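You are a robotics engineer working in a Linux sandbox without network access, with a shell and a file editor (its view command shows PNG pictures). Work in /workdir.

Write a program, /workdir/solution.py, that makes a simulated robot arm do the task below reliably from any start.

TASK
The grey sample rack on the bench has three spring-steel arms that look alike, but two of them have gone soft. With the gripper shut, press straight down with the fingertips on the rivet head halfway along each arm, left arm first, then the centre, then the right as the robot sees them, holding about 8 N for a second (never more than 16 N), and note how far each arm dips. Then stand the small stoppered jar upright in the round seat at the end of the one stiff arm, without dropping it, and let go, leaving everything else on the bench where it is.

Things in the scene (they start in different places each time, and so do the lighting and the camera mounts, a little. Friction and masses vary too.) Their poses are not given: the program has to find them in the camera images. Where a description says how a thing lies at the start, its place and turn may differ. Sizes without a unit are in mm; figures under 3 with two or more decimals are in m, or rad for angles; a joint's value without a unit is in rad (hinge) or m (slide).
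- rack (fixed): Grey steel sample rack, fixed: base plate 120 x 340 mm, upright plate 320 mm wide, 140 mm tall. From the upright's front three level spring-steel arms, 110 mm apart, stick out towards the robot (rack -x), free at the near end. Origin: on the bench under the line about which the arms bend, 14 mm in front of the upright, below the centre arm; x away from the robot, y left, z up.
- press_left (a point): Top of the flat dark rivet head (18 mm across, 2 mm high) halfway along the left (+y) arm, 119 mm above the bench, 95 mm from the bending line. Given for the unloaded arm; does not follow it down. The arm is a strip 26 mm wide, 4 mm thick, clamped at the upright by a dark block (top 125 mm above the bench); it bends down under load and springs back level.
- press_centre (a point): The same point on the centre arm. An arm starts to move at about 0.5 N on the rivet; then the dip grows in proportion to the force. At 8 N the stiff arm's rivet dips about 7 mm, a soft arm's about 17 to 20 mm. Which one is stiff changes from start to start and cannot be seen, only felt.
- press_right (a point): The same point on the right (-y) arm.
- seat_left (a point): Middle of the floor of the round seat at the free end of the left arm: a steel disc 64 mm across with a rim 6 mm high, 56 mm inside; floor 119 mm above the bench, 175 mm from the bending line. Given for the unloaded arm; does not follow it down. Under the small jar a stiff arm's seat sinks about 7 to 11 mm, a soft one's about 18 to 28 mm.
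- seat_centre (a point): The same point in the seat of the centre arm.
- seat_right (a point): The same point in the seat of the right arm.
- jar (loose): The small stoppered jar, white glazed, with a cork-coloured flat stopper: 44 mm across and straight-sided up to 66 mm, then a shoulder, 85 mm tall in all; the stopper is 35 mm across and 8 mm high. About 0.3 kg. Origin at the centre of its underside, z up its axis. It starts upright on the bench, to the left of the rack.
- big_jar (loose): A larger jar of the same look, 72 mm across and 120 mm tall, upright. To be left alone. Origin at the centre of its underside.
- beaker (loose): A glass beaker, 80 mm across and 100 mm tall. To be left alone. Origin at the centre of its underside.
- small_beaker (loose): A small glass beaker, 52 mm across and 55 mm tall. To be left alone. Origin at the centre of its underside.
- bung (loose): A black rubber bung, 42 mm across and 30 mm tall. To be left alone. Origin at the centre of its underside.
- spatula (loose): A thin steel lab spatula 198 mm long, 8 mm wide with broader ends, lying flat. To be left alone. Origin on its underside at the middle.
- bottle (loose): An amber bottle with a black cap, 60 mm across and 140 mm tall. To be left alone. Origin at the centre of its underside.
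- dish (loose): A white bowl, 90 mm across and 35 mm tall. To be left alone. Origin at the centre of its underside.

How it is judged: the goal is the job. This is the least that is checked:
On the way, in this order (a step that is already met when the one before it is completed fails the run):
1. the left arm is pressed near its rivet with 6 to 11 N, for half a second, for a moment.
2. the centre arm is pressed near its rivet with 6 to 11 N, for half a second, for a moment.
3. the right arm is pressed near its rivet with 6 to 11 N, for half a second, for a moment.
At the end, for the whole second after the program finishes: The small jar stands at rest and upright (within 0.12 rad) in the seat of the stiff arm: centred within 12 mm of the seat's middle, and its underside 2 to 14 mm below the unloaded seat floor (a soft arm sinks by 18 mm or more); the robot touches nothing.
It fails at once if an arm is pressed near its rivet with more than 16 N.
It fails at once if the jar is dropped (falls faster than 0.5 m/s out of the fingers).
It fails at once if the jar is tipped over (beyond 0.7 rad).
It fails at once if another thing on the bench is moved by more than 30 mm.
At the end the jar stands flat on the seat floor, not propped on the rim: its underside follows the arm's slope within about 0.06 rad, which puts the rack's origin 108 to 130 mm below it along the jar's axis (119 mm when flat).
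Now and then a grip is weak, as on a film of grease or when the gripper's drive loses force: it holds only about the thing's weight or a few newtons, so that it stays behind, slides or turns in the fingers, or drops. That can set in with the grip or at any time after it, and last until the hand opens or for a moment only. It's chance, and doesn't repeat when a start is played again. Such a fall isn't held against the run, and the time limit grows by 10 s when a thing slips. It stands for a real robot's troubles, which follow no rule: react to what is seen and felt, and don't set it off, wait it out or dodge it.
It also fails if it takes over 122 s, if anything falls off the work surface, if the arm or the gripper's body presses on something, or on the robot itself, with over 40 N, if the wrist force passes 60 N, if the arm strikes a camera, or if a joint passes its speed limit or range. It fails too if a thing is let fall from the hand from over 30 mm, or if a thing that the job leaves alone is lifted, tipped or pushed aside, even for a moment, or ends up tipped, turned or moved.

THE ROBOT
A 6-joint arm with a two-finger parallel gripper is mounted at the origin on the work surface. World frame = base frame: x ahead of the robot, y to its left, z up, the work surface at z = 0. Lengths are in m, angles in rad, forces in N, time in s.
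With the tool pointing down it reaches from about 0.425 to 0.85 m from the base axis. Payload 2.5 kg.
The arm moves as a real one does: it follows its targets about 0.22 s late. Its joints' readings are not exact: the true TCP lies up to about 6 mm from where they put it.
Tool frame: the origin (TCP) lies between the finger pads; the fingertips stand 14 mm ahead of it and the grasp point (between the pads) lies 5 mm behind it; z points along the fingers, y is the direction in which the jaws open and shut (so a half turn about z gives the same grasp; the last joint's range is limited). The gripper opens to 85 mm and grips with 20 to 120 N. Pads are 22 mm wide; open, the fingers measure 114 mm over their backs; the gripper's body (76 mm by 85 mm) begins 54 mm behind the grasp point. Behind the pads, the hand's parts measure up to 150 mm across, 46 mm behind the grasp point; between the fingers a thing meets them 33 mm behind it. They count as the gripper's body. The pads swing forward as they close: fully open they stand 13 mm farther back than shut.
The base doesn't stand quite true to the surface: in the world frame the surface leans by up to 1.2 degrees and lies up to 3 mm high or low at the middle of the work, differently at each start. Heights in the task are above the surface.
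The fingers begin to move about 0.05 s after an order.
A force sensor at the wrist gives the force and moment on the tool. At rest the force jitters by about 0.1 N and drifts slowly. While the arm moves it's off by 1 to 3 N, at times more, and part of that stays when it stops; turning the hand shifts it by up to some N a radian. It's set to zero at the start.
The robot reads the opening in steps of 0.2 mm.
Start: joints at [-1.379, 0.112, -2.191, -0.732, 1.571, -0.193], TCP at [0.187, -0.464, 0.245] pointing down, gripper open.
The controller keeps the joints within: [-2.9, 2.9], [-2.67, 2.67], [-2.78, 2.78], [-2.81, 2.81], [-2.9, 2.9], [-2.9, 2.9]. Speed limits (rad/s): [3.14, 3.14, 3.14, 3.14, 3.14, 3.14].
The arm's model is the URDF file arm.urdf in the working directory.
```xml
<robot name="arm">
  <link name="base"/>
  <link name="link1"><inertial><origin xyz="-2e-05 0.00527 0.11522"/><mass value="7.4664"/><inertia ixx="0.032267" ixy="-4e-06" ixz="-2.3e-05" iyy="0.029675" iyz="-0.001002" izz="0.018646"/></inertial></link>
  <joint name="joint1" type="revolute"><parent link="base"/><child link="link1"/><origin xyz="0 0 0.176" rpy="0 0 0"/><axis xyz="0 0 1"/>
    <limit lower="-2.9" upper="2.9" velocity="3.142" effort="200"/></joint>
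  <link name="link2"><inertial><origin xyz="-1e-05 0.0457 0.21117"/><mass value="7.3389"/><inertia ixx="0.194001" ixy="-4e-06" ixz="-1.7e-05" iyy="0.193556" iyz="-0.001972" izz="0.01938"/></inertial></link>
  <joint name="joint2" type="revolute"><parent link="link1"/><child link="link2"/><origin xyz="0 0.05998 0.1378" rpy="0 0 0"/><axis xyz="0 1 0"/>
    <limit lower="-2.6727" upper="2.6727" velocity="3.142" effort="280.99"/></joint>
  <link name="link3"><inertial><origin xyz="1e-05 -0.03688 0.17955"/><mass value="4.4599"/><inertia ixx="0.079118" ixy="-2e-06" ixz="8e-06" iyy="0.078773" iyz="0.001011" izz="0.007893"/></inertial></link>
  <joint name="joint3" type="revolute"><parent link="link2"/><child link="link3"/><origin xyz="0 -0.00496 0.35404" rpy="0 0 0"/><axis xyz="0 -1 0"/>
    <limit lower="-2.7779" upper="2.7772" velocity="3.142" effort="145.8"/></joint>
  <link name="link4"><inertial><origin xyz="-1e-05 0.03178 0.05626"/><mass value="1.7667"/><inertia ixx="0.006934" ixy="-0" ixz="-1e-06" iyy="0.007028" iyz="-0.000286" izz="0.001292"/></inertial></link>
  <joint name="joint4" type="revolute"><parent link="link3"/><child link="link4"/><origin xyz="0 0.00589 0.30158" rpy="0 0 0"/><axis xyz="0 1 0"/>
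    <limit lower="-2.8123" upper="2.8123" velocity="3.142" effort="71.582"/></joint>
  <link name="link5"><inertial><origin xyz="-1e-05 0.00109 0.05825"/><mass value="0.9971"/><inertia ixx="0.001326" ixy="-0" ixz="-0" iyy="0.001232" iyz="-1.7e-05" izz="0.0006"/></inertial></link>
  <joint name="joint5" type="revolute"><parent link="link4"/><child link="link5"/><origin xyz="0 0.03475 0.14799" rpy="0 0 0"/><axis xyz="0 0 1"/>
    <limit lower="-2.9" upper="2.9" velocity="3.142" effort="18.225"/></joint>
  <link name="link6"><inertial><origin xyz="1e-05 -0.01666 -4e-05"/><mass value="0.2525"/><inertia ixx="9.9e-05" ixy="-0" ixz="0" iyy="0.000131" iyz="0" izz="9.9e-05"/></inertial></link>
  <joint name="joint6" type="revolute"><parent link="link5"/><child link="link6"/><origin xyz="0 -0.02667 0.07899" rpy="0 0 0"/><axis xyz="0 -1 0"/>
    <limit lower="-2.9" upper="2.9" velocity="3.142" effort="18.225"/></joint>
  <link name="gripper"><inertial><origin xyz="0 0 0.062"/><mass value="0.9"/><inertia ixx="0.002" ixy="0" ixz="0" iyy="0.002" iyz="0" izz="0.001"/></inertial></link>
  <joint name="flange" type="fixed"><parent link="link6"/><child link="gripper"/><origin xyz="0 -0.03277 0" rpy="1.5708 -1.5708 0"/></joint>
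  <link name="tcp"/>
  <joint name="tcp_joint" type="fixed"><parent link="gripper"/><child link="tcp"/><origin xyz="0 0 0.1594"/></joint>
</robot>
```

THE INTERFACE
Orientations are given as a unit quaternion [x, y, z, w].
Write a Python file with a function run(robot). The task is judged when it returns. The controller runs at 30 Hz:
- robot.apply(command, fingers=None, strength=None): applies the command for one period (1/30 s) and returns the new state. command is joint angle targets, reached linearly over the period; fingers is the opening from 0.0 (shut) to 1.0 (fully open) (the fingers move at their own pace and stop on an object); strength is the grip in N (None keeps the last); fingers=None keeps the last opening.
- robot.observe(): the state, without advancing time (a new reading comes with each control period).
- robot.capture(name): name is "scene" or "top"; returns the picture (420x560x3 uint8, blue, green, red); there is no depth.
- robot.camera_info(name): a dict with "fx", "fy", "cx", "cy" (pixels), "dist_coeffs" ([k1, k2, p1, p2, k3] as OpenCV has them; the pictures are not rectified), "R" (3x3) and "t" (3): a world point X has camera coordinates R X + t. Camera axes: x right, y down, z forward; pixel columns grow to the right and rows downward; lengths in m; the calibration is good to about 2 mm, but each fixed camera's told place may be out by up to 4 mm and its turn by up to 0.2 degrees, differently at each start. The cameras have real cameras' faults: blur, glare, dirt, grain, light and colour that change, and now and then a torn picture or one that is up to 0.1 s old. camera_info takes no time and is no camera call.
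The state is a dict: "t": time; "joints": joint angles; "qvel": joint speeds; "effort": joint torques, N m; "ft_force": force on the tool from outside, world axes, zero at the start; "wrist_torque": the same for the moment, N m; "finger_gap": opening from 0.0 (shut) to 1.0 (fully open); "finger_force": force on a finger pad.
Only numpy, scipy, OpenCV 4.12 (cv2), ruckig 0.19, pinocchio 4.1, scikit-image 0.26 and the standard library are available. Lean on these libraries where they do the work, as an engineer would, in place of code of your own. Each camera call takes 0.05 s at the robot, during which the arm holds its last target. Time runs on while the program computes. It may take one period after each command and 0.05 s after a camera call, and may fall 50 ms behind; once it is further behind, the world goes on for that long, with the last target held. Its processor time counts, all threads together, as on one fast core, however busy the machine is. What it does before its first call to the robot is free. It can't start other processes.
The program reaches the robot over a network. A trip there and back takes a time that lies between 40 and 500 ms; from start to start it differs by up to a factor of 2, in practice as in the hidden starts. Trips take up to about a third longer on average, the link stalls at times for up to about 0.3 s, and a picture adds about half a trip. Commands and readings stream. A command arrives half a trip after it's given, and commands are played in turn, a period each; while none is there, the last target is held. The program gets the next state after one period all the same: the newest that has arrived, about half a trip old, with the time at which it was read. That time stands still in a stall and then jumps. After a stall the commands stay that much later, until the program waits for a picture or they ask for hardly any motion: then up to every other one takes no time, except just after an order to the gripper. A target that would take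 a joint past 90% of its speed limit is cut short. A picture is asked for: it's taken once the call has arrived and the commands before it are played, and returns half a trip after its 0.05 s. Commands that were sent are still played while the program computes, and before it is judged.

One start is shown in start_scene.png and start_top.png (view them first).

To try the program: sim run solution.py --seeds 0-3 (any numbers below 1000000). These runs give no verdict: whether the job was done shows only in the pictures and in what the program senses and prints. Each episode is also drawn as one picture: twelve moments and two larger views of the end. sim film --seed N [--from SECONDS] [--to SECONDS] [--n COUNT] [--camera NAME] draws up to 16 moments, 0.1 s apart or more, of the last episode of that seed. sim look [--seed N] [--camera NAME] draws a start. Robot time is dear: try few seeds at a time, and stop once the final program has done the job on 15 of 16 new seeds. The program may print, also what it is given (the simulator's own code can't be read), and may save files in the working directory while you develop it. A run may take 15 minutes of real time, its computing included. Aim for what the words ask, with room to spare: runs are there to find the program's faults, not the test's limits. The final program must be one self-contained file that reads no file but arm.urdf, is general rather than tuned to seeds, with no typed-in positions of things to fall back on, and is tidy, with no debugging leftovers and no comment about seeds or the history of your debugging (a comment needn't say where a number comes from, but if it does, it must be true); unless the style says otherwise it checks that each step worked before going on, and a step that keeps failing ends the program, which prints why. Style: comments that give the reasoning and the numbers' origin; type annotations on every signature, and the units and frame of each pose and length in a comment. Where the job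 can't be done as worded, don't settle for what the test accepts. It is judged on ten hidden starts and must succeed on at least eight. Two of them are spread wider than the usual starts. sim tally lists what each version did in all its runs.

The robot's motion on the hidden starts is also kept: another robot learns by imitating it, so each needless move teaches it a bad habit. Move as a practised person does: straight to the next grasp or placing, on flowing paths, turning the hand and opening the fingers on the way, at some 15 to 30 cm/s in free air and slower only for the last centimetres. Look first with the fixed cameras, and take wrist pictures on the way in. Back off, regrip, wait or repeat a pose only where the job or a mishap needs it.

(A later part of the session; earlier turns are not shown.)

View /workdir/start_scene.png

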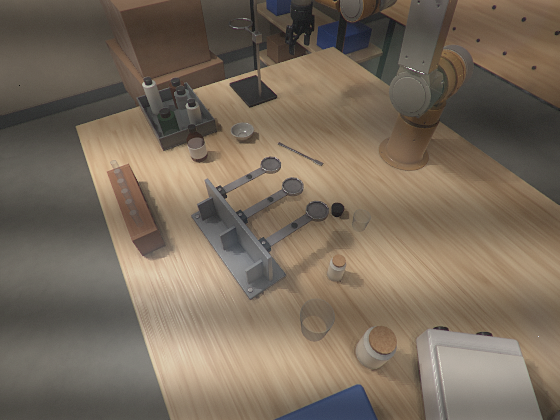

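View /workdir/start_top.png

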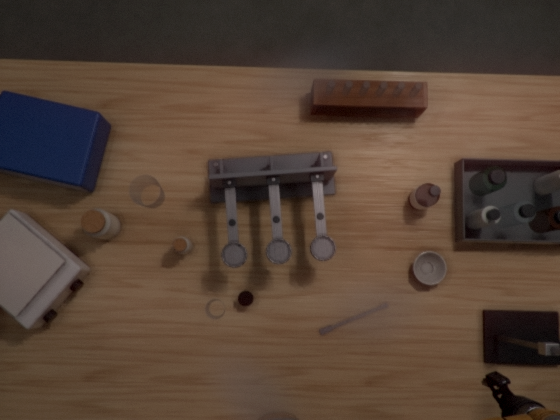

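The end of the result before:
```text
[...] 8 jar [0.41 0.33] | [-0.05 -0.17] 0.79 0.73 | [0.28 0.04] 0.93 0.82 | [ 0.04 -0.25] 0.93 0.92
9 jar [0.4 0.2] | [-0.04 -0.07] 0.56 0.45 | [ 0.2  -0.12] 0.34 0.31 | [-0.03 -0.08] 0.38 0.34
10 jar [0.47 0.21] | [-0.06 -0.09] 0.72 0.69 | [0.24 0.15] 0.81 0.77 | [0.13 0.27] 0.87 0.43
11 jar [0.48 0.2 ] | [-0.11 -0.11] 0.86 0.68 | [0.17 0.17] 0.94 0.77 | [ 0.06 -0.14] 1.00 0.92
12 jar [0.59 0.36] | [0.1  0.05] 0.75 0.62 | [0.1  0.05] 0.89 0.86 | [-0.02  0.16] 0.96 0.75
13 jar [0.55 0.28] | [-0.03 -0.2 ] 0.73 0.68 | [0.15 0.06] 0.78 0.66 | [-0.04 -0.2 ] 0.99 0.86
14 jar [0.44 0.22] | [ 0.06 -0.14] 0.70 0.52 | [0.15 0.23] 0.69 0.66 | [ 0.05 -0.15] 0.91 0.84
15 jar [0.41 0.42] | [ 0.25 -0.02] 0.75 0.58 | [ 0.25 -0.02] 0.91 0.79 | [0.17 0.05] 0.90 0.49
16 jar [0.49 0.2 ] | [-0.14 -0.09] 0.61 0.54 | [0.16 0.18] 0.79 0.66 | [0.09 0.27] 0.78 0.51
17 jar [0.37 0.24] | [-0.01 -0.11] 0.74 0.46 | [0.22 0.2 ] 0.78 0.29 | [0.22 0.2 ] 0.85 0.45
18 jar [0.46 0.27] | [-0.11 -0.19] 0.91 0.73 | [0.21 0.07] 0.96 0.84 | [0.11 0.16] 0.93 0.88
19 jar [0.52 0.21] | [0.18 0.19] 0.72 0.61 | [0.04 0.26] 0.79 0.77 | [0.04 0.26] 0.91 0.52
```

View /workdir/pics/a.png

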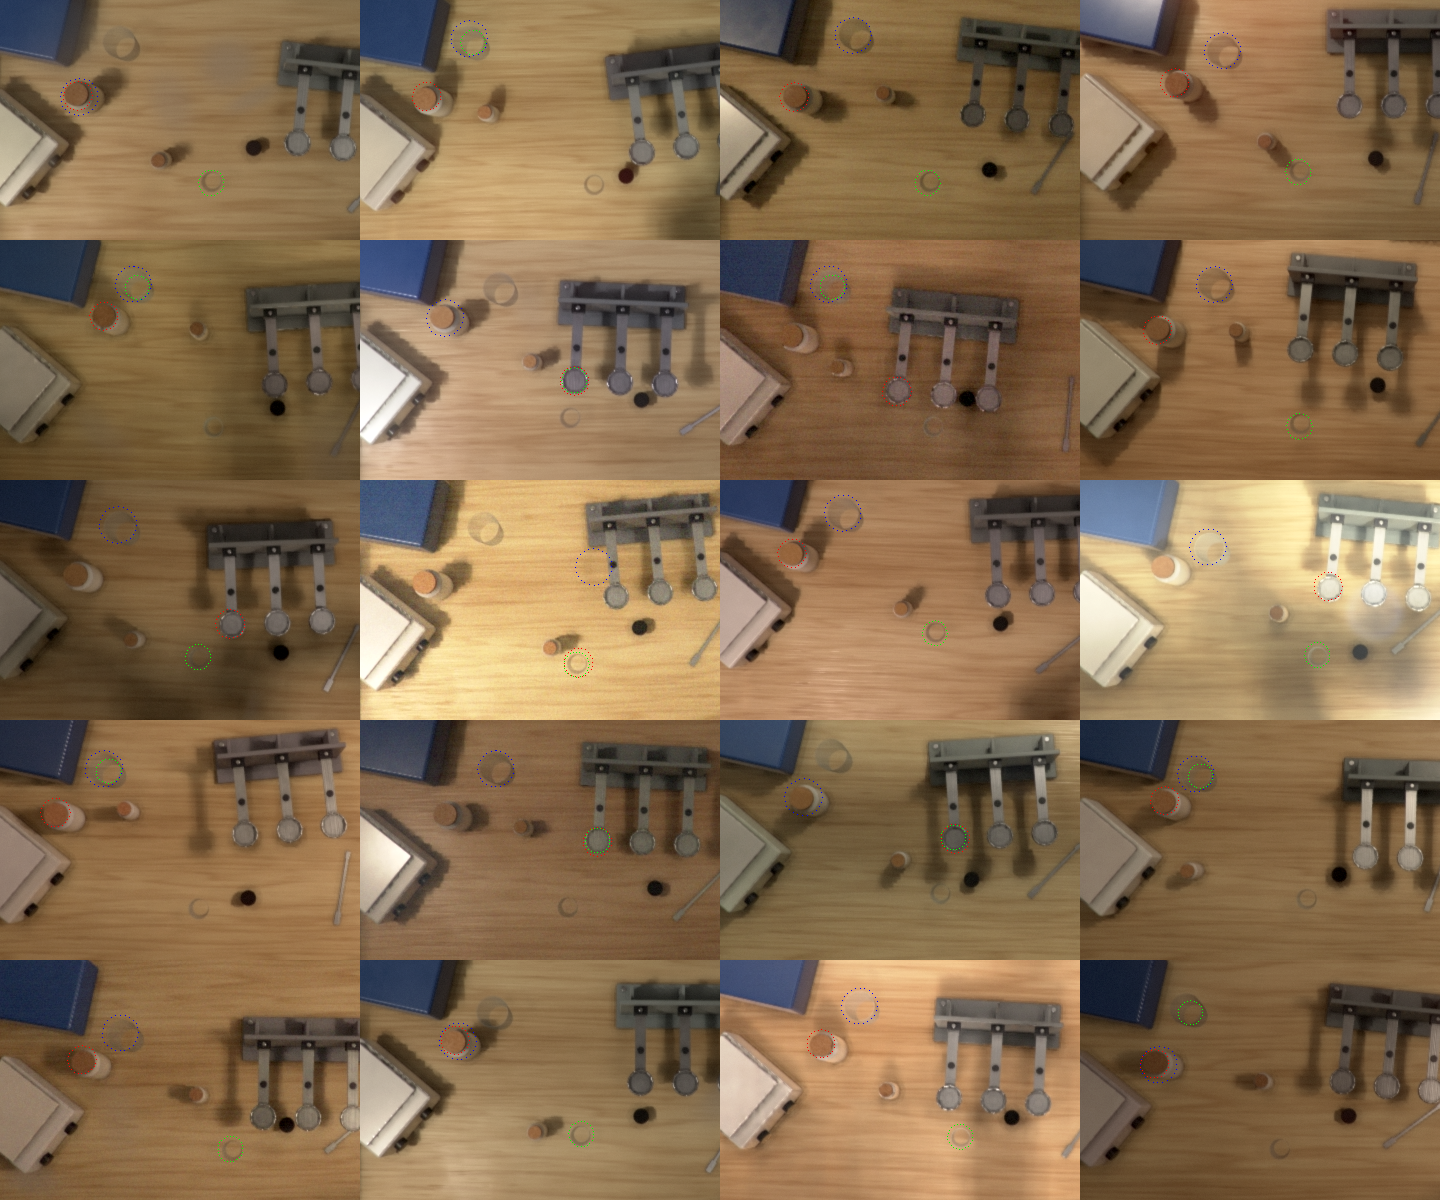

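```bash
cd /workdir; cat > solution.py <<'E'
"""Feel which of the rack's three spring arms is stiff, and stand the small jar in its seat.

1. Both fixed cameras find the rack and the jar.
2. The shut fingers press each rivet with 8 N. The dip tells stiff from soft, and the height of
   first touch ties the pictures to the arm's own joint readings.
3. The jar is picked up and carried above the stiff arm's seat. It has only 6 mm of play there,
   less than the cameras' and the arm's errors together, so one picture of the held jar above
   the seat aims the last centimetres.
4. A last picture checks the result. After a slip the jar is found again and picked up anew.

Units: m, rad, s, N, and px in pictures. Poses are pin.SE3, mapping from their own frame to:
  world  the base frame, as the arm's joint readings give it (the default);
  rack   origin on the bench under the bending line, x away from the robot, y left, z up;
  tool   origin at the TCP, z along the fingers, y the way the jaws shut;
  jar    origin at the centre of its underside, z up its axis.
Sizes of things and of the gripper come from the task description unless a comment says otherwise.
"""

from collections.abc import Callable, Sequence
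from dataclasses import dataclass
from typing import Any

import cv2
import numpy as np
import pinocchio as pin
from scipy.optimize import least_squares

cv2.setNumThreads(1)  # all threads' time is charged, so more of them gain nothing

Array = np.ndarray
X, Y, Z = np.eye(3)
PERIOD = 1 / 30  # s, one command

# The rack (m, rack frame).
ARM_NAMES = ("left", "centre", "right")
ARM_Y = (0.11, 0.0, -0.11)
RIVET_X, SEAT_X = -0.095, -0.175
ARM_MIDDLE_X = (RIVET_X + SEAT_X) / 2  # the point that stands for an arm in a picture
FLOOR_Z = 0.119  # top of a rivet and floor of a seat, unloaded
STRIP_Z = FLOOR_Z - 0.004  # middle of the 4 mm strip under the 2 mm rivet head
RIM_Z = FLOOR_Z + 0.006
RIVET_RADIUS, SEAT_RADIUS, STRIP_HALF_WIDTH = 0.009, 0.032, 0.013
SEAT_PLAY = 0.006  # (56 mm inside the rim - 44 mm of jar) / 2

# The springs, at the rivet.
PRESS_FORCE = 8.0  # N
PRELOAD = 0.5  # N, before an arm starts to move
STIFFEST, SOFTEST = 1150.0, 330.0  # N/m, a little beyond 7.5 N over 7 mm and over 20 mm

# The jar (m, jar frame).
JAR_RADIUS, JAR_SIDE_Z, JAR_TOP_Z = 0.022, 0.066, 0.085
CORK_RADIUS, CORK_BOTTOM_Z = 0.0175, 0.077
JAR_WEIGHT = 2.9  # N

# The hand.
TIP = 0.014  # m, fingertips ahead of the TCP
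STROKE = 0.085  # m, full opening
OPENING = 0.070  # m: 13 mm of room on each side of the jar, twice the aiming error
GRIP = 60.0  # N, half the gripper's range and 20 times the jar's weight
GRASP_Z = 0.054  # m, TCP above the jar's underside: the palm, 38 mm up, clears the cork by 7 mm
GIVE = 0.00015  # m/N, how far the servos yield to a vertical load (measured in trial presses)
# m, rack frame: the carried jar's underside. It clears the upright (140 mm), and the rims even if
# the jar slides until it hangs by its stopper.
CARRY_Z = RIM_Z + 0.038
ATTEMPTS = 4  # at picking and placing: at about 15 s each they fit in the time limit


class Failure(Exception):
    """A step failed for good; the message says why."""


def turn(axis: Array, angle: float) -> Array:
    """Rotation matrix of `angle` (rad) about the unit vector `axis`."""
    return pin.exp3(axis * angle)


def at(frame: pin.SE3, x: float, y: float, z: float) -> Array:
    """World position (m) of the point (x, y, z) (m) of `frame`."""
    return frame.act(np.array([x, y, z]))


def hand_down(frame: pin.SE3, yaw: float = 0.0) -> Array:
    """Tool rotation (world) pointing down `frame`'s z, the jaws `yaw` (rad) from its x axis."""
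    return frame.rotation @ turn(Z, yaw) @ np.column_stack([-Y, -X, -Z])


# ---------------------------------------------------------------------------------------- pictures


@dataclass
class Camera:
    """A pinhole camera with OpenCV's lens distortion."""

    pose: pin.SE3  # camera frame to world, m
    focal: Array  # (fx, fy), px
    centre: Array  # (cx, cy), px
    distortion: Array  # k1, k2, p1, p2, k3

    @staticmethod
    def from_info(info: dict[str, Any]) -> "Camera":
        pose = pin.SE3(np.array(info["R"], float), np.array(info["t"], float)).inverse()
        return Camera(pose, np.array([info["fx"], info["fy"]]), np.array([info["cx"], info["cy"]]),
                      np.array(info["dist_coeffs"], float))

    def moved(self, shift: Array, twist: Array) -> "Camera":
        """This camera shifted (m) and turned (rotation vector, rad), both in world axes."""
        pose = pin.SE3(pin.exp3(twist) @ self.pose.rotation, self.pose.translation + shift)
        return Camera(pose, self.focal, self.centre, self.distortion)

    def project(self, points: Array) -> Array:
        """Pixels (..., 2) of world points (..., 3) in m.

        Written out because cv2.projectPoints also builds a Jacobian, too slow for whole grids.
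        """
        local = (points - self.pose.translation) @ self.pose.rotation
        x, y = local[..., 0] / local[..., 2], local[..., 1] / local[..., 2]
        k1, k2, p1, p2, k3 = self.distortion
        r2 = x * x + y * y
        radial = 1 + r2 * (k1 + r2 * (k2 + r2 * k3))
        bent = np.stack([x * radial + 2 * p1 * x * y + p2 * (r2 + 2 * x * x),
                         y * radial + 2 * p2 * x * y + p1 * (r2 + 2 * y * y)], -1)
        return bent * self.focal + self.centre

    def slope(self, frame: pin.SE3) -> Array:
        """How `frame`'s origin moves in the picture as it moves along its axes: (2, 3), px/m."""
        origin, step = frame.translation, 0.001
        return (self.project(origin + step * frame.rotation.T) - self.project(origin)).T / step


class View:
    """A picture as brightness and two colour differences.

    All three are logarithms, so exposure and colour cast only add constants, which drop out of
    the gradients. Colour is weighted up: it, not brightness, tells jar and steel from wood.
    """

    def __init__(self, camera: Camera, picture: Array) -> None:
        self.camera = camera
        blue, green, red = cv2.split(np.log(picture.astype(np.float32) + 10))  # 10 tames dark grain
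        self.tones = cv2.merge([cv2.GaussianBlur((blue + 2 * green + red) / 4, (0, 0), 0.6),
                                cv2.GaussianBlur(3 * (red - green), (0, 0), 0.9),
                                cv2.GaussianBlur(2 * (green - blue), (0, 0), 0.9)])
        self.gradients = gradients(self.tones)

    def match(self, outline: Array, low: Sequence[float], high: Sequence[float]) -> tuple[Array, float]:
        """Slide `outline` (strokes, points, 3; world, m) onto the picture's edges.

        Tries shifts from `low` to `high` (px). Returns the best (px) and its quality: how far its
        edge score (0 to 1) stands above that of a typical shift.
        """
        pixels = self.camera.project(outline)
        middles, along = (pixels[:, 1:] + pixels[:, :-1]) / 2, np.diff(pixels, axis=1)
        lengths = np.linalg.norm(along, axis=-1, keepdims=True)
        normals = (along[..., ::-1] * [1, -1] / lengths).astype(np.float32)
        weights = lengths.sum((1, 2)) / lengths.sum()

        def search(start: Array, stop: Array, step: float) -> tuple[Array, Array]:
            axes = [np.arange(a, b + step / 2, step) for a, b in zip(start, stop)]
            shifts = np.stack(np.meshgrid(*axes), -1).reshape(-1, 2)
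            where = (middles.reshape(1, -1, 2) + shifts[:, None]).astype(np.float32)
            across = sum(cv2.remap(g, where, None, cv2.INTER_CUBIC).reshape(-1, *middles.shape[:2], 3)
                         * normals[..., i, None] for i, g in enumerate(self.gradients))
            # Grain cancels along a stroke. Saturating keeps one glint from outvoting the rest.
            edge = np.linalg.norm(across.mean(2), axis=-1)
            scores = edge / (edge + 0.08) @ weights
            return shifts[scores.argmax()], scores

        best, coarse = search(np.array(low), np.array(high), 1.0)
        best, _ = search(best - 0.75, best + 0.75, 0.25)
        best, fine = search(best - 0.16, best + 0.16, 0.08)
        return best, float(fine.max() - np.median(coarse))


def gradients(image: Array) -> tuple[Array, Array]:
    """Change of `image` per pixel, along its columns' and its rows' index."""
    return cv2.Scharr(image, -1, 1, 0, scale=1 / 32), cv2.Scharr(image, -1, 0, 1, scale=1 / 32)


def arc(centre: Array, radius: float, start: float, stop: float, count: int) -> Array:
    """A level arc (m, rad) as `count` strokes of four points."""
    angles = start + (stop - start) * (np.arange(count)[:, None] + np.linspace(0, 1, 4)) / count
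    return centre + radius * np.stack([np.cos(angles), np.sin(angles), 0 * angles], -1)


def line(start: Array, stop: Array, count: int) -> Array:
    """A straight edge (m) as `count` strokes of four points."""
    share = (np.arange(count)[:, None] + np.linspace(0, 1, 4)) / count
    return start + (stop - start) * share[..., None]


def arm_outline(camera: Camera, rack: pin.SE3, index: int) -> Array:
    """Edges (world, m) of one spring arm as `camera` sees it: rivet, seat and strip."""
    y, quarter = ARM_Y[index], np.pi / 2
    eye = rack.actInv(camera.pose.translation) - [SEAT_X, y, 0]
    near = np.arctan2(eye[1], eye[0])
    rivet = arc(np.array([RIVET_X, y, FLOOR_Z - 0.001]), RIVET_RADIUS, 0, 2 * np.pi, 6)
    # A silhouette runs along the top of a thing's far side and the bottom of its near side.
    # The rivet counts twice: it is small, but the cleanest edge.
    strokes = [rivet, rivet,
               arc(np.array([SEAT_X, y, RIM_Z]), SEAT_RADIUS, near + quarter, near + 3 * quarter, 8),
               arc(np.array([SEAT_X, y, STRIP_Z + 0.001]), SEAT_RADIUS, near - quarter, near + quarter, 8)]
    for side in (STRIP_HALF_WIDTH, -STRIP_HALF_WIDTH):
        z = STRIP_Z - 0.002 * np.sign((eye[1] - side) * side)
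        strokes.append(line(np.array([-0.04, y + side, z]), np.array([-0.135, y + side, z]), 3))
    return np.concatenate(strokes) @ rack.rotation.T + rack.translation


def jar_outline(camera: Camera, jar: pin.SE3, held: bool = False) -> Array:
    """Edges (world, m) of the jar as `camera` sees it; a hand hides the back of the cork."""
    eye, quarter = jar.actInv(camera.pose.translation), np.pi / 2
    near = np.arctan2(eye[1], eye[0])
    spread, count = (quarter, 5) if held else (np.pi, 10)
    strokes = [arc(JAR_TOP_Z * Z, CORK_RADIUS, near - spread, near + spread, count)]
    if np.hypot(eye[0], eye[1]) > 0.5 * eye[2]:  # from nearly overhead only the cork is distinct
        side = JAR_RADIUS * np.array([-np.sin(near), np.cos(near), 0])
        strokes += [arc(CORK_BOTTOM_Z * Z, CORK_RADIUS, near - 1.1, near + 1.1, 4),
                    arc(0.001 * Z, JAR_RADIUS, near - quarter, near + quarter, 6),
                    line(side + 0.003 * Z, side + JAR_SIDE_Z * Z, 4),
                    line(-side + 0.003 * Z, -side + JAR_SIDE_Z * Z, 4)]
    return np.concatenate(strokes) @ jar.rotation.T + jar.translation


class Plan:
    """A grid on the bench, onto which pictures are redrawn so that things have their true size."""

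    CELL = 0.003  # m, about one pixel of either camera

    def __init__(self, frame: pin.SE3, low: Sequence[float], high: Sequence[float]) -> None:
        """Covers (x, y) from `low` to `high` (m) of `frame`; rows run along x, columns along y."""
        self.up = frame.rotation[:, 2]
        cells = np.mgrid[low[0]:high[0]:self.CELL, low[1]:high[1]:self.CELL].transpose(1, 2, 0)
        self.points = cells @ frame.rotation[:, :2].T + frame.translation  # world, m

    def draw(self, view: View, height: float) -> Array:
        """The view's tones at `height` (m) above the grid."""
        pixels = view.camera.project(self.points + height * self.up).astype(np.float32)
        return cv2.remap(view.tones, pixels, None, cv2.INTER_LINEAR, borderMode=cv2.BORDER_REPLICATE)

    def peak(self, scores: Array) -> Array:
        """World position (m) of the best cell."""
        return self.points.reshape(-1, 3)[scores.argmax()]

    def distance(self, point: Array) -> Array:
        """Each cell's level distance (m) from a world point."""
        return np.linalg.norm((self.points - point)[..., :2], axis=-1)

    def polar(self, radius: float) -> tuple[Array, Array]:
        """Distance (m) and bearing (rad) over a filter kernel that holds `radius` (m)."""
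        half = int(radius / self.CELL) + 2
        rows, columns = np.mgrid[-half:half + 1, -half:half + 1] * self.CELL
        return np.hypot(rows, columns), np.arctan2(rows, columns)

    def rings(self, image: Array, radius: float, faint: float = 0.04) -> Array:
        """How well (up to 1) edges follow a circle of `radius` (m) around each cell.

        Doubled edge angles make light-on-dark and dark-on-light count alike. Edges with less than
        `faint` contrast per cell count little.
        """
        gx, gy = gradients(image)
        xx, xy, yy = (cv2.transform(g, np.ones((1, 3))) for g in (gx * gx, gx * gy, gy * gy))
        energy = xx + yy + faint**2
        distance, bearing = self.polar(radius)
        ring = np.exp(-0.5 * ((distance - radius) / (0.7 * self.CELL)) ** 2)
        ring /= ring.sum()
        return (cv2.filter2D((xx - yy) / energy, -1, ring * np.cos(2 * bearing))
                + cv2.filter2D(2 * xy / energy, -1, ring * np.sin(2 * bearing)))


def agree(maps: Sequence[Array], slack: int = 1) -> Array:
    """Mean of the cameras' score maps, each free to move `slack` cells for its calibration error."""
    widened = [cv2.dilate(m, None, iterations=slack) for m in maps]
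    return cv2.GaussianBlur(sum(widened) / len(maps), (0, 0), 0.5 + 0.5 * slack)


def search_rack(views: Sequence[View], plan: Plan) -> pin.SE3:
    """Rough rack pose: three seat-sized and three rivet-sized circles in the rack's pattern."""
    images = [plan.draw(view, FLOOR_Z) for view in views]
    seats = agree([plan.rings(image, SEAT_RADIUS - 0.001) for image in images])
    rivets = agree([plan.rings(image, RIVET_RADIUS) for image in images])

    def beside(scores: Array, offset: Array) -> Array:
        shift = np.array([[1, 0, -offset[1] / plan.CELL], [0, 1, -offset[0] / plan.CELL]])
        return cv2.warpAffine(scores, shift, scores.shape[::-1])

    found = []
    for yaw in np.arange(-0.7, 0.71, 0.025):  # the arms point towards the robot, give or take 40 deg
        rotation = turn(Z, yaw)
        arm = seats + 0.5 * beside(rivets, rotation @ X * (RIVET_X - SEAT_X))
        scores = sum(beside(arm, rotation @ Y * y) for y in ARM_Y)
        found.append((scores.max(), pin.SE3(rotation, plan.peak(scores) - rotation @ X * SEAT_X)))
    return max(found, key=lambda item: item[0])[1]


def search_jar(views: Sequence[View], plan: Plan) -> tuple[Array, float]:
    """Rough place (world, m) of the upright jar, and a score of up to 2.

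    Its cork is a circle of known size and height that is redder than its surroundings on every
    side. The big jar's cork is too wide to pass, and the cameras disagree about it at this height.
    """
    distance, bearing = plan.polar(0.025)
    disc = distance < CORK_RADIUS - 0.0025
    sides = [(abs(distance - JAR_RADIUS) < 0.003) & (np.cos(bearing - b) > 0.7)
             for b in np.arange(4) * np.pi / 2]
    maps = []
    for view in views:
        image = plan.draw(view, JAR_TOP_Z)
        red = image[..., 1] + 0.5 * image[..., 2]
        inner, *outer = (cv2.filter2D(red, -1, mask / mask.sum()) for mask in (disc, *sides))
        redder = np.clip((inner - np.max(outer, 0)) / 0.3, -1, 1)  # 0.3 is a plainly seen cork
        maps.append(redder + plan.rings(image, CORK_RADIUS))
    scores = agree(maps, slack=2)
    return plan.peak(scores), float(scores.max())


def choose_jaw_yaw(views: Sequence[View], rack: pin.SE3, jar: Array) -> float:
    """Jaw direction (rad from the rack's x) that keeps the hand off the jar's neighbours.

    Along x is best if there is room: the hand already stands so, and above the seat the scene
    camera then looks between the fingers.
    """
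    frame = pin.SE3(rack.rotation, jar)
    plan = Plan(frame, (-0.2, -0.2), (0.2, 0.2))
    # Radius and height of the rim that is seen, the thing's own radius, and how far the open hand
    # reaches along the jaws at that height (m). The big cork's radius is read from pictures.
    fingers, knuckles = OPENING / 2 + 0.018, 0.075
    kinds = [(0.025, 0.055, 0.026, fingers), (0.039, 0.100, 0.040, knuckles), (0.028, 0.120, 0.036, knuckles)]
    maps = np.array([agree([plan.rings(plan.draw(view, height), rim, faint=0.015)  # glass is faint
                            + 0.5 * plan.rings(plan.draw(view, 0.0), rim, faint=0.015) for view in views])
                     for rim, height, _, _ in kinds])
    things = [(at(rack, SEAT_X, y, 0), SEAT_RADIUS, knuckles) for y in ARM_Y]  # world, m
    maps[:, plan.distance(jar) > 0.16] = 0
    for place, radius, _ in [(jar, JAR_RADIUS, 0.0), *things]:
        maps[:, plan.distance(place) < radius + 0.025] = 0
    while maps.max() > 0.45:  # in trial pictures vessels scored 0.55 and more
        kind = maps.max((1, 2)).argmax()
        things.append((plan.peak(maps[kind]), *kinds[kind][2:]))
        maps[:, plan.distance(things[-1][0]) < things[-1][1] + 0.025] = 0

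    def merit(yaw: float) -> float:
        gaps = [0.025]  # m: more room than this gains nothing
        for place, radius, reach in things:
            offset = abs(turn(Z, -yaw) @ frame.actInv(place))[:2]
            gaps.append(np.linalg.norm(np.maximum(offset - [reach, 0.018], 0)) - radius)
        return min(gaps) - 0.004 * abs(yaw)

    return float(max(np.radians(np.arange(-90, 91, 10)), key=merit))


class Survey:
    """Best estimate of the rack, the jar and the cameras from the first pictures and the touches.

    One least-squares fit weighs the sightings against the stated errors of cameras, bench and
    arm. Results are in the frame of the joint readings, so the arm can be sent straight to them.
    """

    MIDDLE = np.array([0.55, 0.0])  # m, world: the middle of the arm's reach, where the bench is told
    # Standard deviations of the unknowns (m, rad); for errors, about half their stated bounds.
    SPREAD = np.concatenate([
        [1.0] * 5,  # rack x, y, yaw and jar x, y: free
        [0.002, 0.011, 0.011],  # bench height, and its slope along x and y
        [0.003],  # height error of the joint readings
        ([0.0025] * 3 + [0.002] * 3) * 2])  # each camera's place and turn
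    PIXEL_NOISE, TOUCH_NOISE = 0.3, 0.0006  # px and m, about the scatter seen in trials

    def __init__(self, views: Sequence[View]) -> None:
        self.views = views
        self.told = [view.camera for view in views]
        plan = Plan(pin.SE3.Identity(), (0.25, -0.45), (0.85, 0.6))  # the bench within reach
        rack = search_rack(views, plan)
        jar, cork_score = search_jar(views, plan)
        sightings, qualities = [], []
        for view in views:
            outlines = [arm_outline(view.camera, rack, index) for index in range(3)]
            outlines.append(jar_outline(view.camera, pin.SE3(np.eye(3), jar)))
            shifts, quality = zip(*(view.match(outline, (-5, -5), (5, 5)) for outline in outlines))
            sightings.append(view.camera.project(self.landmarks(rack, jar)) + shifts)
            qualities += quality
        self.sightings = np.array(sightings)  # px, (camera, landmark, 2)
        self.touches: list[tuple[int, float]] = []  # arm index, fingertip height (world, m)
        self.start = np.zeros(len(self.SPREAD))
        self.start[:5] = *rack.translation[:2], pin.log3(rack.rotation)[2], *jar[:2]
        misfit = self.fit()
        print("DBG survey", np.round(qualities, 2), round(cork_score, 2), round(misfit, 2))
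        # A wrong find or a torn picture shows as a weak match or as sightings that disagree.
        self.sound = min(qualities) > 0.12 and cork_score > 0.7 and misfit < 1.0

    @staticmethod
    def landmarks(rack: pin.SE3, jar: Array) -> Array:
        """World positions (m) of the three arms' middles and of the cork's top."""
        return np.array([*(at(rack, ARM_MIDDLE_X, y, FLOOR_Z) for y in ARM_Y),
                         jar + JAR_TOP_Z * rack.rotation[:, 2]])

    def unpack(self, values: Array) -> tuple[pin.SE3, Array, list[Camera]]:
        """The rack's pose, the jar's place (world, m) and the cameras that `values` stand for."""
        height, slope, reading_error = values[5], values[6:8], values[8]
        rack, jar = (np.append(xy, height + slope @ (xy - self.MIDDLE) + reading_error)
                     for xy in (values[0:2], values[3:5]))
        rotation = pin.exp3(np.array([slope[1], -slope[0], 0])) @ turn(Z, values[2])
        cameras = [camera.moved(error[:3] + reading_error * Z, error[3:])
                   for camera, error in zip(self.told, values[9:].reshape(2, 6))]
        return pin.SE3(rotation, rack), jar, cameras

    def fit(self) -> float:
        """Update rack, jar and cameras; returns the worst sighting's misfit (px)."""
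        def residuals(scaled: Array) -> Array:
            rack, jar, cameras = self.unpack(self.start + scaled * self.SPREAD)
            points = self.landmarks(rack, jar)
            seen = np.array([camera.project(points) for camera in cameras]) - self.sightings
            felt = np.array([at(rack, RIVET_X, ARM_Y[i], FLOOR_Z)[2] - z for i, z in self.touches])
            return np.concatenate([seen.ravel() / self.PIXEL_NOISE, felt / self.TOUCH_NOISE, scaled])

        result = least_squares(residuals, np.zeros(len(self.SPREAD)), method="lm", ftol=1e-3)
        self.rack, self.jar, self.cameras = self.unpack(self.start + result.x * self.SPREAD)
        for view, camera in zip(self.views, self.cameras):
            view.camera = camera
        return float(abs(result.fun[:self.sightings.size]).max() * self.PIXEL_NOISE)


# ------------------------------------------------------------------------------------------ motion


def rounded(corners: Sequence[Array], blends: Sequence[float]) -> Array:
    """Points (m) along a polyline whose inner corners are cut by parabolas, `blends` (m) each way."""
    share = np.linspace(0, 1, 40)[:, None]
    pieces = [corners[0][None]]
    for i, blend in enumerate(blends, 1):
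        ends = []
        for j in (i - 1, i + 1):
            leg = corners[j] - corners[i]
            spare = 1.0 if j in (0, len(corners) - 1) else 0.5  # inner legs serve two corners
            ends.append(corners[i] + leg * min(spare, blend / max(np.linalg.norm(leg), 1e-9)))
        pieces.append((1 - share) ** 2 * ends[0] + 2 * share * (1 - share) * corners[i] + share**2 * ends[1])
    return np.concatenate([*pieces, corners[-1][None]])


class Arm:
    """Cartesian motion of the TCP, and the readings that come back."""

    SPEED = 0.28  # m/s in free air
    ACCELERATION = 0.6  # m/s^2, along the path and round bends
    TURN_RATE = 1.2  # rad/s at most, well under the joints' 3.14
    INNER_REACH = 0.44  # m from the base axis: just outside the stated 0.425
    KNOCK = 20.0  # N at the wrist: more than any step needs, a third of the limit

    def __init__(self, robot: Any) -> None:
        self.robot = robot
        self.model = pin.buildModelFromUrdf("arm.urdf")
        self.data = self.model.createData()
        self.tcp = self.model.getFrameId("tcp")
        self.state = robot.observe()
        self.joints = np.array(self.state["joints"], float)  # last target, rad
        self.target = self.forward(self.joints)  # last target of the TCP, world
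        self.opening, self.strength = STROKE, GRIP  # m and N, sent with every command
        self.heights: list[float] = []  # m, world: the TCP at each new reading
        self.forces: list[float] = []  # N, upwards on the tool at each new reading

    def forward(self, joints: Array) -> pin.SE3:
        pin.framesForwardKinematics(self.model, self.data, np.asarray(joints, float))
        return self.data.oMf[self.tcp].copy()

    @property
    def pose(self) -> pin.SE3:
        """The TCP (world) at the newest reading."""
        return self.forward(self.state["joints"])

    @property
    def gap(self) -> float:
        """Opening between the pads (m) at the newest reading."""
        return self.state["finger_gap"] * STROKE

    def force(self, count: int) -> float:
        """Upward force on the tool (N), averaged over the last `count` readings."""
        return float(np.mean(self.forces[-count:]))

    def send(self, target: pin.SE3) -> None:
        """Command the TCP to `target` (world) for one period."""
        joints = self.joints.copy()
        for _ in range(3):  # Newton steps: each target is within a centimetre of the last
            now = self.forward(joints)
            error = np.concatenate([target.translation - now.translation,
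                                    pin.log3(target.rotation @ now.rotation.T)])
            jacobian = pin.computeFrameJacobian(self.model, self.data, joints, self.tcp, pin.LOCAL_WORLD_ALIGNED)
            joints += np.linalg.solve(jacobian, error)
        if (np.any(abs(joints) > self.model.upperPositionLimit - 0.02)
                or np.any(abs(joints - self.joints) > 0.8 * self.model.velocityLimit * PERIOD)):
            raise Failure(f"the arm cannot reach {target.translation.round(3)}")
        self.joints, self.target = joints, target
        last_time = self.state["t"]
        self.state = self.robot.apply(joints, fingers=self.opening / STROKE, strength=self.strength)
        if self.state["t"] > last_time:  # a stalled link repeats its last reading
            self.heights.append(self.pose.translation[2])
            self.forces.append(self.state["ft_force"][2])

    def hold(self, seconds: float, until: Callable[[], bool] = lambda: False) -> bool:
        """Stand still for `seconds` at most; True as soon as `until` holds."""
        for _ in range(round(seconds / PERIOD)):
            if until():
                return True
            self.send(self.target)
        return until()

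    def arrived(self) -> bool:
        """Whether the readings have caught up with the target; the jar's weight sags it 0.6 mm."""
        return bool(np.linalg.norm(self.pose.translation - self.target.translation) < 0.0015)

    def travel(self, goal: pin.SE3, vias: Sequence[tuple[Array, float]] = (), speed: float = SPEED,
               turning: tuple[float, float] = (0.0, 1.0), watch: Callable[[], bool] = lambda: False) -> bool:
        """Flow to `goal` (world) past `vias`: corners (world, m) and how far (m) each is rounded.

        The hand turns between the two shares `turning` of the way. `watch` is called every
        period; once it returns True the arm brakes along its path, and the result is False.
        """
        start = self.target
        points = rounded([start.translation, *(p for p, _ in vias), goal.translation], [b for _, b in vias])
        marks = np.append(0, np.cumsum(np.linalg.norm(np.diff(points, axis=0), axis=1) + 1e-9))
        way = np.linspace(0, marks[-1], int(marks[-1] / 0.002) + 4)  # m along the path
        path = np.column_stack([np.interp(way, marks, column) for column in points.T])
        twist = pin.log3(goal.rotation @ start.rotation.T)
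        share = np.clip((way / way[-1] - turning[0]) / (turning[1] - turning[0]), 0, 1)
        turned = share * share * (3 - 2 * share)

        # The fastest speed at each point that bends, turning and braking for what follows allow.
        bend = np.linalg.norm(np.gradient(np.gradient(path, way, axis=0), way, axis=0), axis=1)
        spin = np.linalg.norm(twist) * np.gradient(turned, way)
        limit = np.minimum(np.sqrt(self.ACCELERATION / (bend + 1e-9)), self.TURN_RATE / (abs(spin) + 1e-9))
        limit = np.append(np.minimum(limit, speed)[:-1], 0.0)
        braking = 2 * self.ACCELERATION * way
        squared = np.minimum.accumulate((limit**2 + braking)[::-1])[::-1] - braking

        done, pace, stopping = 0.0, 0.0, False
        while done < way[-1]:
            knocked = np.linalg.norm(self.state["ft_force"]) > self.KNOCK
            if knocked and not self.arrived():
                raise Failure(f"the hand ran into something near {self.pose.translation.round(3)}")
            stopping = stopping or watch()
            allowed = np.sqrt(max(np.interp(done + pace * PERIOD / 2, way, squared), 1e-4))
            pace = min(allowed, pace + (-2 if stopping else 1) * self.ACCELERATION * PERIOD)
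            if pace <= 0:
                break
            done = min(done + pace * PERIOD, way[-1])
            self.send(pin.SE3(pin.exp3(twist * np.interp(done, way, turned)) @ start.rotation,
                              np.array([np.interp(done, way, column) for column in path.T])))
        return not stopping

    def bow(self, start: Array, stop: Array) -> list[tuple[Array, float]]:
        """A via that bends a level leg (world, m) round the base, if it would pass too close."""
        middle = (start + stop) / 2
        radius = np.hypot(middle[0], middle[1])
        lack = min(self.INNER_REACH, np.hypot(*start[:2]), np.hypot(*stop[:2])) - radius
        if lack < 0.005:
            return []
        # The parabola passes about halfway to its corner.
        return [(middle + 2 * lack * np.append(middle[:2] / radius, 0), np.inf)]


# ---------------------------------------------------------------------------------------- pressing


@dataclass
class Spring:
    """What a press showed of one arm, at its rivet."""

    touch: float  # m, world: the TCP's height when the fingertips met the rivet
    stiffness: float  # N/m
    zero: float  # N, what the wrist sensor read in free air

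    @property
    def dip(self) -> float:
        """How far (m) the rivet dips under the press force."""
        return (PRESS_FORCE - PRELOAD) / self.stiffness

    @staticmethod
    def fit(heights: Array, forces: Array) -> "Spring":
        """Fit a level force in free air, then the preload and a straight rise, to a descent.

        Fitting the zero anew for each press removes the offset that moving leaves in the sensor.
        """
        touches = heights.min() + np.arange(0, 0.028, 0.0002)[:, None]
        dips = np.maximum(touches - heights, 0)
        rest = forces - PRELOAD * np.minimum(dips / 0.0003, 1)
        centred = dips - dips.mean(1, keepdims=True)
        slopes = np.clip((centred * rest).sum(1) / ((centred**2).sum(1) + 1e-12), 0.8 * SOFTEST, 1.3 * STIFFEST)
        zeros = rest - slopes[:, None] * dips
        best = zeros.var(1).argmin()
        return Spring(float(touches[best, 0]), float(slopes[best]), float(zeros[best].mean()))


def press(arm: Arm, name: str, expected: float) -> Spring:
    """From just above a rivet, press with 8 N for a second; `expected` is the TCP height (m) at touch.

    Readings are up to a second behind the commands, too late to stop on. So the target never goes
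    below the height at which the newest reading predicts 8 N, and the arm counts as the stiffest
    kind until its dip shows otherwise. No delay or stall can then cause an overload.
    """
    first = len(arm.heights) - 1  # the lagging readings still show the way in: they give the zero
    pace, steady_since = 0.0, None
    for _ in range(round(12 / PERIOD)):
        heights, forces = np.array(arm.heights[first:]), np.array(arm.forces[first:])
        if heights[-1] < heights.max() or len(heights) == 1:
            pass
        top = int(heights.argmax())  # anything before the top of the hop may be the last press
        spring = Spring.fit(heights[top:], forces[top:])
        height, force = heights[-3:].mean(), forces[-3:].mean() - spring.zero
        stiffness = STIFFEST
        if force > 2.5:  # beyond doubt in contact; 0.5 N is allowed for noise
            stiffness = np.clip((force - PRELOAD + 0.5) / max(spring.touch - height, 1e-4), SOFTEST, STIFFEST)
        elif height < expected - 0.025:
            raise Failure(f"felt nothing where the {name} arm should be")

        # The true hold is longer than the one read here by the arm's lag and a network trip.
        if abs(force - PRESS_FORCE) > 0.8:
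            steady_since = None
        elif steady_since is None:
            steady_since = arm.state["t"]
        elif arm.state["t"] - steady_since > 0.75:
            print("DBG press", round(force, 2), np.round(arm.state["ft_force"], 1), round(spring.zero, 2), round((spring.touch - expected) * 1e3, 1))
            return spring

        goal = height - min((PRESS_FORCE - force) / stiffness, 0.012) - PRESS_FORCE * GIVE
        to_go = arm.target.translation[2] - goal
        if to_go < 0 and force < PRESS_FORCE + 0.6:
            to_go = 0.0  # back up for a real excess only, not for noise
        pace += 0.5 * (np.clip(8 * to_go, -0.025, 0.025) - pace)  # m/s, eased, 25 mm/s at most
        arm.send(pin.SE3(arm.target.rotation, arm.target.translation - pace * PERIOD * Z))
    raise Failure(f"could not hold {PRESS_FORCE:.0f} N on the {name} arm")


def feel_arms(arm: Arm, survey: Survey) -> list[Spring]:
    """Press the three rivets, left to right; ends with the fingers still on the last."""
    arm.opening = 0.0
    springs = []
    for index, name in enumerate(ARM_NAMES):
        # The jaws shut along the strip: the tips are narrow that way and stay on a tilting rivet.
        rotation = hand_down(survey.rack)
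        touch = at(survey.rack, RIVET_X, ARM_Y[index], FLOOR_Z + TIP)
        here = arm.target.translation
        if index == 0:  # the height is known to some 8 mm before the first touch, 3 mm after it
            above = touch + 0.06 * Z
            arm.travel(pin.SE3(rotation, touch + 0.010 * Z), [*arm.bow(here, above), (above, 0.05)],
                       turning=(0.0, 0.85))
        else:
            lifted = np.append(here[:2], springs[-1].touch + 0.028)
            arm.travel(pin.SE3(rotation, touch + 0.005 * Z), [(lifted, 0.026), (touch + 0.028 * Z, 0.023)])
        springs.append(press(arm, name, touch[2]))
        print(f"The {name} arm dips {springs[-1].dip * 1000:.1f} mm under {PRESS_FORCE:.0f} N.")
        survey.touches.append((index, springs[-1].touch - TIP))
        survey.fit()
    return springs


# ----------------------------------------------------------------------------- picking and placing


class Placing:
    """Gets the jar from wherever it stands into one seat."""

    def __init__(self, arm: Arm, survey: Survey, index: int, spring: Spring, lookout: pin.SE3) -> None:
        """`lookout` is a TCP pose (world) at which the arm hides nothing from the cameras."""
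        self.arm, self.rack, self.cameras = arm, survey.rack, survey.cameras
        self.index, self.spring, self.lookout = index, spring, lookout
        self.up = self.rack.rotation[:, 2]
        self.empty = 0.0  # N, the wrist's upward force with nothing in the hand
        self.weight = JAR_WEIGHT  # N

    def scene(self) -> View:
        return View(self.cameras[1], self.arm.robot.capture("scene"))

    def seat(self, load: float) -> pin.SE3:
        """The seat's floor (world) under `load` (N): the arm turns about its bending line."""
        at_rivet = max(load * SEAT_X / RIVET_X - PRELOAD, 0.0)
        bend = pin.SE3(turn(Y, at_rivet / self.spring.stiffness / RIVET_X), STRIP_Z * Z)
        return self.rack * bend * pin.SE3(np.eye(3), np.array([SEAT_X, ARM_Y[self.index], FLOOR_Z - STRIP_Z]))

    def raised(self, point: Array, height: float) -> Array:
        """The world point (m) over `point` at `height` (m) above the bench."""
        return point + (height - self.rack.actInv(point)[2]) * self.up

    def pick(self, jar: pin.SE3, yaw: float) -> bool:
        """Go to the jar (world pose) and grip it, the jaws `yaw` (rad) from the rack's x."""
        arm = self.arm
        grasp = pin.SE3(hand_down(jar, yaw), at(jar, 0, 0, GRASP_Z))
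        here = arm.target.translation
        # The tips cross 35 mm above the rims, and come down in line for the jar's whole cork.
        level = max(RIM_Z + 0.035, self.rack.actInv(at(jar, 0, 0, JAR_TOP_Z))[2] + 0.01) + TIP
        lifted = self.raised(here, max(level, self.rack.actInv(here)[2]))
        above = self.raised(grasp.translation, level)
        vias = [(lifted, 0.035), *arm.bow(lifted, above), (above, 0.055)]
        if np.linalg.norm(above - lifted) < 0.002:
            vias = []

        def open_when_clear() -> bool:
            if self.rack.actInv(arm.target.translation)[2] > level - 0.005:
                arm.opening = OPENING
            return False

        arm.travel(grasp, vias, turning=(0.1, 0.75), watch=open_when_clear)
        arm.hold(0.2)  # the arm lags its targets by 0.22 s, the fingers by only 0.05 s
        arm.opening = 0.0
        arm.hold(2.0, until=lambda: arm.gap < OPENING - 0.003)
        self.empty = float(np.median(arm.forces[-8:]))
        arm.hold(1.2, until=lambda: arm.state["finger_force"] > 0.7 * GRIP or arm.gap < 0.02)
        arm.hold(2 * PERIOD)
        print("DBG grip", round(arm.gap * 1e3, 1), round(arm.state["finger_force"], 1), round(self.empty, 2))
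        return abs(arm.gap - 2 * JAR_RADIUS) < 0.006 and arm.state["finger_force"] > 0.5 * GRIP

    def lost(self) -> bool:
        """Whether the fingers have closed past even the jar's neck."""
        return self.arm.gap < 0.02

    def carry(self) -> bool:
        """Lift the jar and bring it above the seat; False if it left the fingers."""
        arm = self.arm
        hover = pin.SE3(hand_down(self.rack), at(self.rack, SEAT_X, ARM_Y[self.index], CARRY_Z + GRASP_Z))
        lifted = self.raised(arm.target.translation, CARRY_Z + GRASP_Z)
        vias = [(lifted, 0.045), *arm.bow(lifted, hover.translation)]
        if not arm.travel(hover, vias, turning=(0.35, 1.0), watch=self.lost):
            return False
        arm.hold(2.0, until=lambda: arm.arrived() or self.lost())
        return not self.lost()

    def sight_held(self) -> pin.SE3 | None:
        """The held jar's pose in the tool frame, from one picture; None if it is not made out."""
        view = self.scene()
        self.arm.hold(PERIOD)
        hand = self.arm.pose
        nominal = pin.SE3(hand_down(pin.SE3.Identity()).T, GRASP_Z * Z)
        found = []
        for tilt in (0.0,):
            jar = hand * pin.SE3(turn(Y, tilt), np.zeros(3)) * nominal
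            shift, quality = view.match(jar_outline(view.camera, jar, held=True), (-6, -5), (6, 12))
            found.append((quality, shift, jar))
        quality, shift, jar = max(found, key=lambda item: item[0])
        if quality < 0.12:
            return None
        slope = view.camera.slope(jar)
        # Spread (m) of the jar's place along the jaws, across them and upwards.
        guesses = []
        for spread, penalty in (([0.004, 0.002, 0.0012], 0.0), ([0.004, 0.002, 0.015], 7.0)):
            prior = np.diag(np.square(spread))
            gain = np.linalg.solve(slope @ prior @ slope.T + 0.3**2 * np.eye(2), shift)
            guesses.append((shift @ gain + penalty, prior @ slope.T @ gain))
        offset = min(guesses, key=lambda item: item[0])[1]
        print("DBG held", round(quality, 2), shift.round(2), (offset * 1e3).round(1), [round(g[0], 1) for g in guesses])
        return hand.inverse() * jar * pin.SE3(np.eye(3), offset)

    def set_down(self, held: pin.SE3) -> bool:
        """Lower the jar (`held`, tool frame) until the seat bears it; False if it never does."""
        arm = self.arm
        carrying = arm.force(6)
        self.weight = float(np.clip(self.empty - carrying, 0.85 * JAR_WEIGHT, 1.15 * JAR_WEIGHT))
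        final = self.seat(self.weight) * held.inverse()
        sink = at(self.seat(0.0), 0, 0, 0)[2] - at(self.seat(self.weight), 0, 0, 0)[2]
        over_rim = final.translation + (sink + RIM_Z - FLOOR_Z + 0.004) * self.up
        arm.travel(pin.SE3(final.rotation, over_rim), [(over_rim + 0.015 * self.up, 0.012)], speed=0.12,
                   watch=self.lost)
        arm.travel(final, speed=0.03, watch=self.lost)
        seat_stiffness = self.spring.stiffness * (RIVET_X / SEAT_X) ** 2
        for _ in range(3):
            arm.hold(2.0, until=arm.arrived)
            arm.hold(4 * PERIOD)
            lack = self.weight - (arm.force(4) - carrying)
            print("DBG down", round(self.empty - carrying, 2), round(sink * 1e3, 1), round(lack, 2))
            if self.lost() or -2.5 < lack < 1.2:
                return True
            depth = np.clip(lack / seat_stiffness, -0.015, 0.008)
            arm.travel(pin.SE3(final.rotation, arm.target.translation - depth * self.up), speed=0.03)
        return False

    def let_go(self) -> None:
        """Open the hand and draw it back along the fingers until the tips are above the cork."""
        arm = self.arm
        arm.opening = OPENING
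        if not arm.hold(2.0, until=lambda: arm.gap > 2 * JAR_RADIUS + 0.004):
            raise Failure("the gripper does not open")
        arm.travel(arm.target * pin.SE3(np.eye(3), -0.065 * Z))

    def sight_standing(self, view: View, guess: pin.SE3) -> pin.SE3 | None:
        """The jar's pose (world) if it stands within some 20 mm of `guess`."""
        shift, quality = view.match(jar_outline(view.camera, guess), (-6, -6), (6, 6))
        offset = np.linalg.solve(view.camera.slope(guess)[:, :2], shift)
        print("DBG standing", round(quality, 2), (offset * 1e3).round(1))
        return guess * pin.SE3(np.eye(3), np.append(offset, 0)) if quality > 0.15 else None

    def run(self, jar: pin.SE3, yaw: float) -> None:
        if not self.pick(jar, yaw):
            raise Failure("pick")
        if not self.carry():
            raise Failure("carry")
        held = self.sight_held()
        if held is None or not self.set_down(held):
            raise Failure("down")
        self.let_go()
        self.arm.hold(0.3)
        self.sight_standing(self.scene(), self.seat(self.weight))


def look(robot: Any) -> Survey:
    """Find the rack and the jar, with fresh pictures if the first ones do not add up."""
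    for _ in range(4):
        survey = Survey([View(Camera.from_info(robot.camera_info(name)), robot.capture(name))
                         for name in ("top", "scene")])
        if survey.sound:
            return survey
    raise Failure("the rack and the jar were not found in the pictures")


def run(robot: Any) -> None:
    try:
        arm = Arm(robot)
        lookout = arm.target
        survey = look(robot)
        yaw = choose_jaw_yaw(survey.views, survey.rack, survey.jar)
        springs = feel_arms(arm, survey)
        stiff, next_stiffest, _ = np.argsort([spring.dip for spring in springs])
        if springs[next_stiffest].dip < 1.4 * springs[stiff].dip:  # it should be 2.4 times or more
            raise Failure("no arm is clearly stiffer than the others")
        print(f"The {ARM_NAMES[stiff]} arm is the stiff one.")
        print("DBG yaw", yaw)
        robot.notes.update(survey=(survey.rack, survey.jar, [c.pose for c in survey.cameras]), stiff=stiff, springs=[vars(s) for s in springs])
        Placing(arm, survey, stiff, springs[stiff], lookout).run(pin.SE3(survey.rack.rotation, survey.jar), yaw)
        print("The jar stands in its seat.")
    except Failure as failure:
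        print(f"Stopped: {failure}.")
E
cat > dev/t3.py <<'E'
import sys,time; sys.path[:0]=['/workdir/dev','/workdir']
from solution import *; from rect import load
for s in range(20):
    d=load(s); t0=time.time(); S=Survey([View(Camera.from_info(d['info'][n]),d[n][0]) for n in('top','scene')]); t1=time.time()
    y=choose_jaw_yaw(S.views,S.rack,S.jar); t2=time.time(); S.fit()
    print(s,S.sound,S.rack.translation.round(4),pin.log3(S.rack.rotation).round(3),S.jar.round(4),np.degrees(y).round(),f'{t1-t0:.2f} {t2-t1:.2f} {time.time()-t2:.3f}')
E
python dev/t3.py
```

```text
DBG survey [0.28 0.27 0.26 0.28 0.3  0.28 0.23 0.26] 1.57 0.25
0 True [ 0.6134 -0.21   -0.0009] [ 0.009  0.001 -0.119] [0.4111 0.2622 0.0034] 20.0 0.20 0.04 0.008
DBG survey [0.26 0.26 0.26 0.23 0.39 0.29 0.32 0.4 ] 1.68 0.28
1 True [ 0.6175 -0.1232  0.    ] [-0.    -0.     0.111] [ 5.417e-01  3.620e-01 -2.000e-04] 0.0 0.17 0.04 0.006
DBG survey [0.23 0.22 0.22 0.23 0.35 0.35 0.38 0.36] 1.6 0.36
2 True [ 0.6848 -0.0944 -0.0019] [ 0.012 -0.    -0.096] [0.5763 0.2611 0.0022] 0.0 0.15 0.04 0.006
DBG survey [0.28 0.27 0.26 0.27 0.38 0.37 0.35 0.31] 1.56 0.28
3 True [ 7.057e-01 -9.120e-02  3.000e-04] [-0.001 -0.007  0.022] [ 0.4352  0.2273 -0.0021] 0.0 0.15 0.04 0.006
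DBG survey [0.27 0.28 0.27 0.27 0.38 0.37 0.31 0.25] 1.52 0.33
4 True [ 0.6373 -0.1034  0.0013] [-0.005  0.004  0.078] [0.5956 0.194  0.    ] 0.0 0.15 0.04 0.006
DBG survey [0.28 0.28 0.28 0.2  0.35 0.33 0.31 0.25] 1.6 0.35
5 True [ 6.226e-01  4.800e-03 -5.000e-04] [ 0.008 -0.001 -0.05 ] [0.503  0.2396 0.0011] 0.0 0.15 0.03 0.006
DBG survey [0.27 0.28 0.26 0.22 0.33 0.32 0.32 0.27] 1.38 0.33
6 True [6.085e-01 8.310e-02 2.000e-04] [-0.004  0.002 -0.079] [ 0.4993  0.3694 -0.0008] 0.0 0.15 0.04 0.006
DBG survey [0.29 0.28 0.29 0.27 0.38 0.36 0.37 0.32] 1.43 0.32
7 True [ 6.959e-01  8.800e-03 -4.000e-04] [-0.001  0.    -0.062] [ 0.5766  0.2989 -0.0008] -10.0 0.15 0.04 0.006
DBG survey [0.28 0.3  0.3  0.26 0.34 0.36 0.37 0.27] 1.73 0.16
8 True [ 6.302e-01 -2.800e-02  2.000e-04] [-0.002  0.002  0.069] [ 0.4046  0.3224 -0.    ] 0.0 0.15 0.03 0.006
DBG survey [0.26 0.27 0.27 0.26 0.38 0.36 0.34 0.32] 1.76 0.14
9 True [ 7.053e-01 -6.730e-02 -4.000e-04] [0.001 0.002 0.068] [0.3999 0.2001 0.0005] 10.0 0.15 0.04 0.006
DBG survey [0.25 0.27 0.27 0.25 0.37 0.37 0.32 0.29] 1.63 0.3
10 True [ 0.6862 -0.1311 -0.0014] [0.008 0.001 0.072] [0.464  0.2107 0.0017] 0.0 0.15 0.04 0.006
DBG survey [0.28 0.27 0.29 0.28 0.39 0.36 0.33 0.28] 1.51 0.24
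11 True [ 0.7005 -0.0709  0.0008] [-0.003 -0.007 -0.11 ] [ 0.4823  0.1954 -0.0015] 0.0 0.15 0.04 0.006
DBG survey [0.27 0.28 0.29 0.25 0.38 0.35 0.36 0.35] 1.74 0.09
12 True [ 0.7085 -0.0412  0.0009] [-0.014  0.001  0.104] [ 0.588   0.3567 -0.0046] -40.0 0.15 0.04 0.006
DBG survey [0.28 0.29 0.26 0.23 0.36 0.38 0.36 0.33] 1.44 0.46
13 True [ 6.769e-01 -4.200e-02  5.000e-04] [-0.001 -0.001 -0.058] [5.462e-01 2.768e-01 1.000e-04] 0.0 0.16 0.04 0.006
DBG survey [0.27 0.28 0.28 0.27 0.27 0.25 0.31 0.27] 1.69 0.16
14 True [ 6.759e-01 -2.150e-02  4.000e-04] [-0.008 -0.004  0.088] [ 0.4363  0.2166 -0.0025] 0.0 0.15 0.04 0.006
DBG survey [0.3  0.32 0.29 0.29 0.35 0.29 0.29 0.3 ] 1.73 0.51
15 True [ 0.6304 -0.1437 -0.0026] [ 0.012 -0.006 -0.02 ] [0.4152 0.4179 0.0028] 0.0 0.16 0.04 0.008
DBG survey [0.26 0.28 0.26 0.25 0.35 0.34 0.3  0.25] 1.18 0.25
16 True [ 6.005e-01 -9.000e-02  4.000e-04] [-0.006 -0.    -0.035] [ 0.4899  0.1965 -0.0015] 0.0 0.15 0.04 0.006
DBG survey [0.29 0.28 0.25 0.27 0.35 0.35 0.32 0.31] 1.74 0.21
17 True [ 0.674  -0.1212 -0.0018] [ 0.011 -0.002  0.011] [0.3701 0.247  0.0018] 20.0 0.16 0.04 0.006
DBG survey [0.29 0.28 0.26 0.27 0.36 0.34 0.36 0.27] 1.62 0.36
18 True [ 6.134e-01 -1.010e-02 -6.000e-04] [-0.002 -0.003 -0.037] [ 0.4584  0.2705 -0.0016] 0.0 0.15 0.04 0.006
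DBG survey [0.27 0.29 0.27 0.22 0.31 0.33 0.35 0.3 ] 1.53 0.29
19 True [ 6.759e-01 -1.242e-01 -4.000e-04] [ 0.006 -0.003 -0.102] [0.5161 0.2079 0.001 ] 0.0 0.15 0.04 0.006
```

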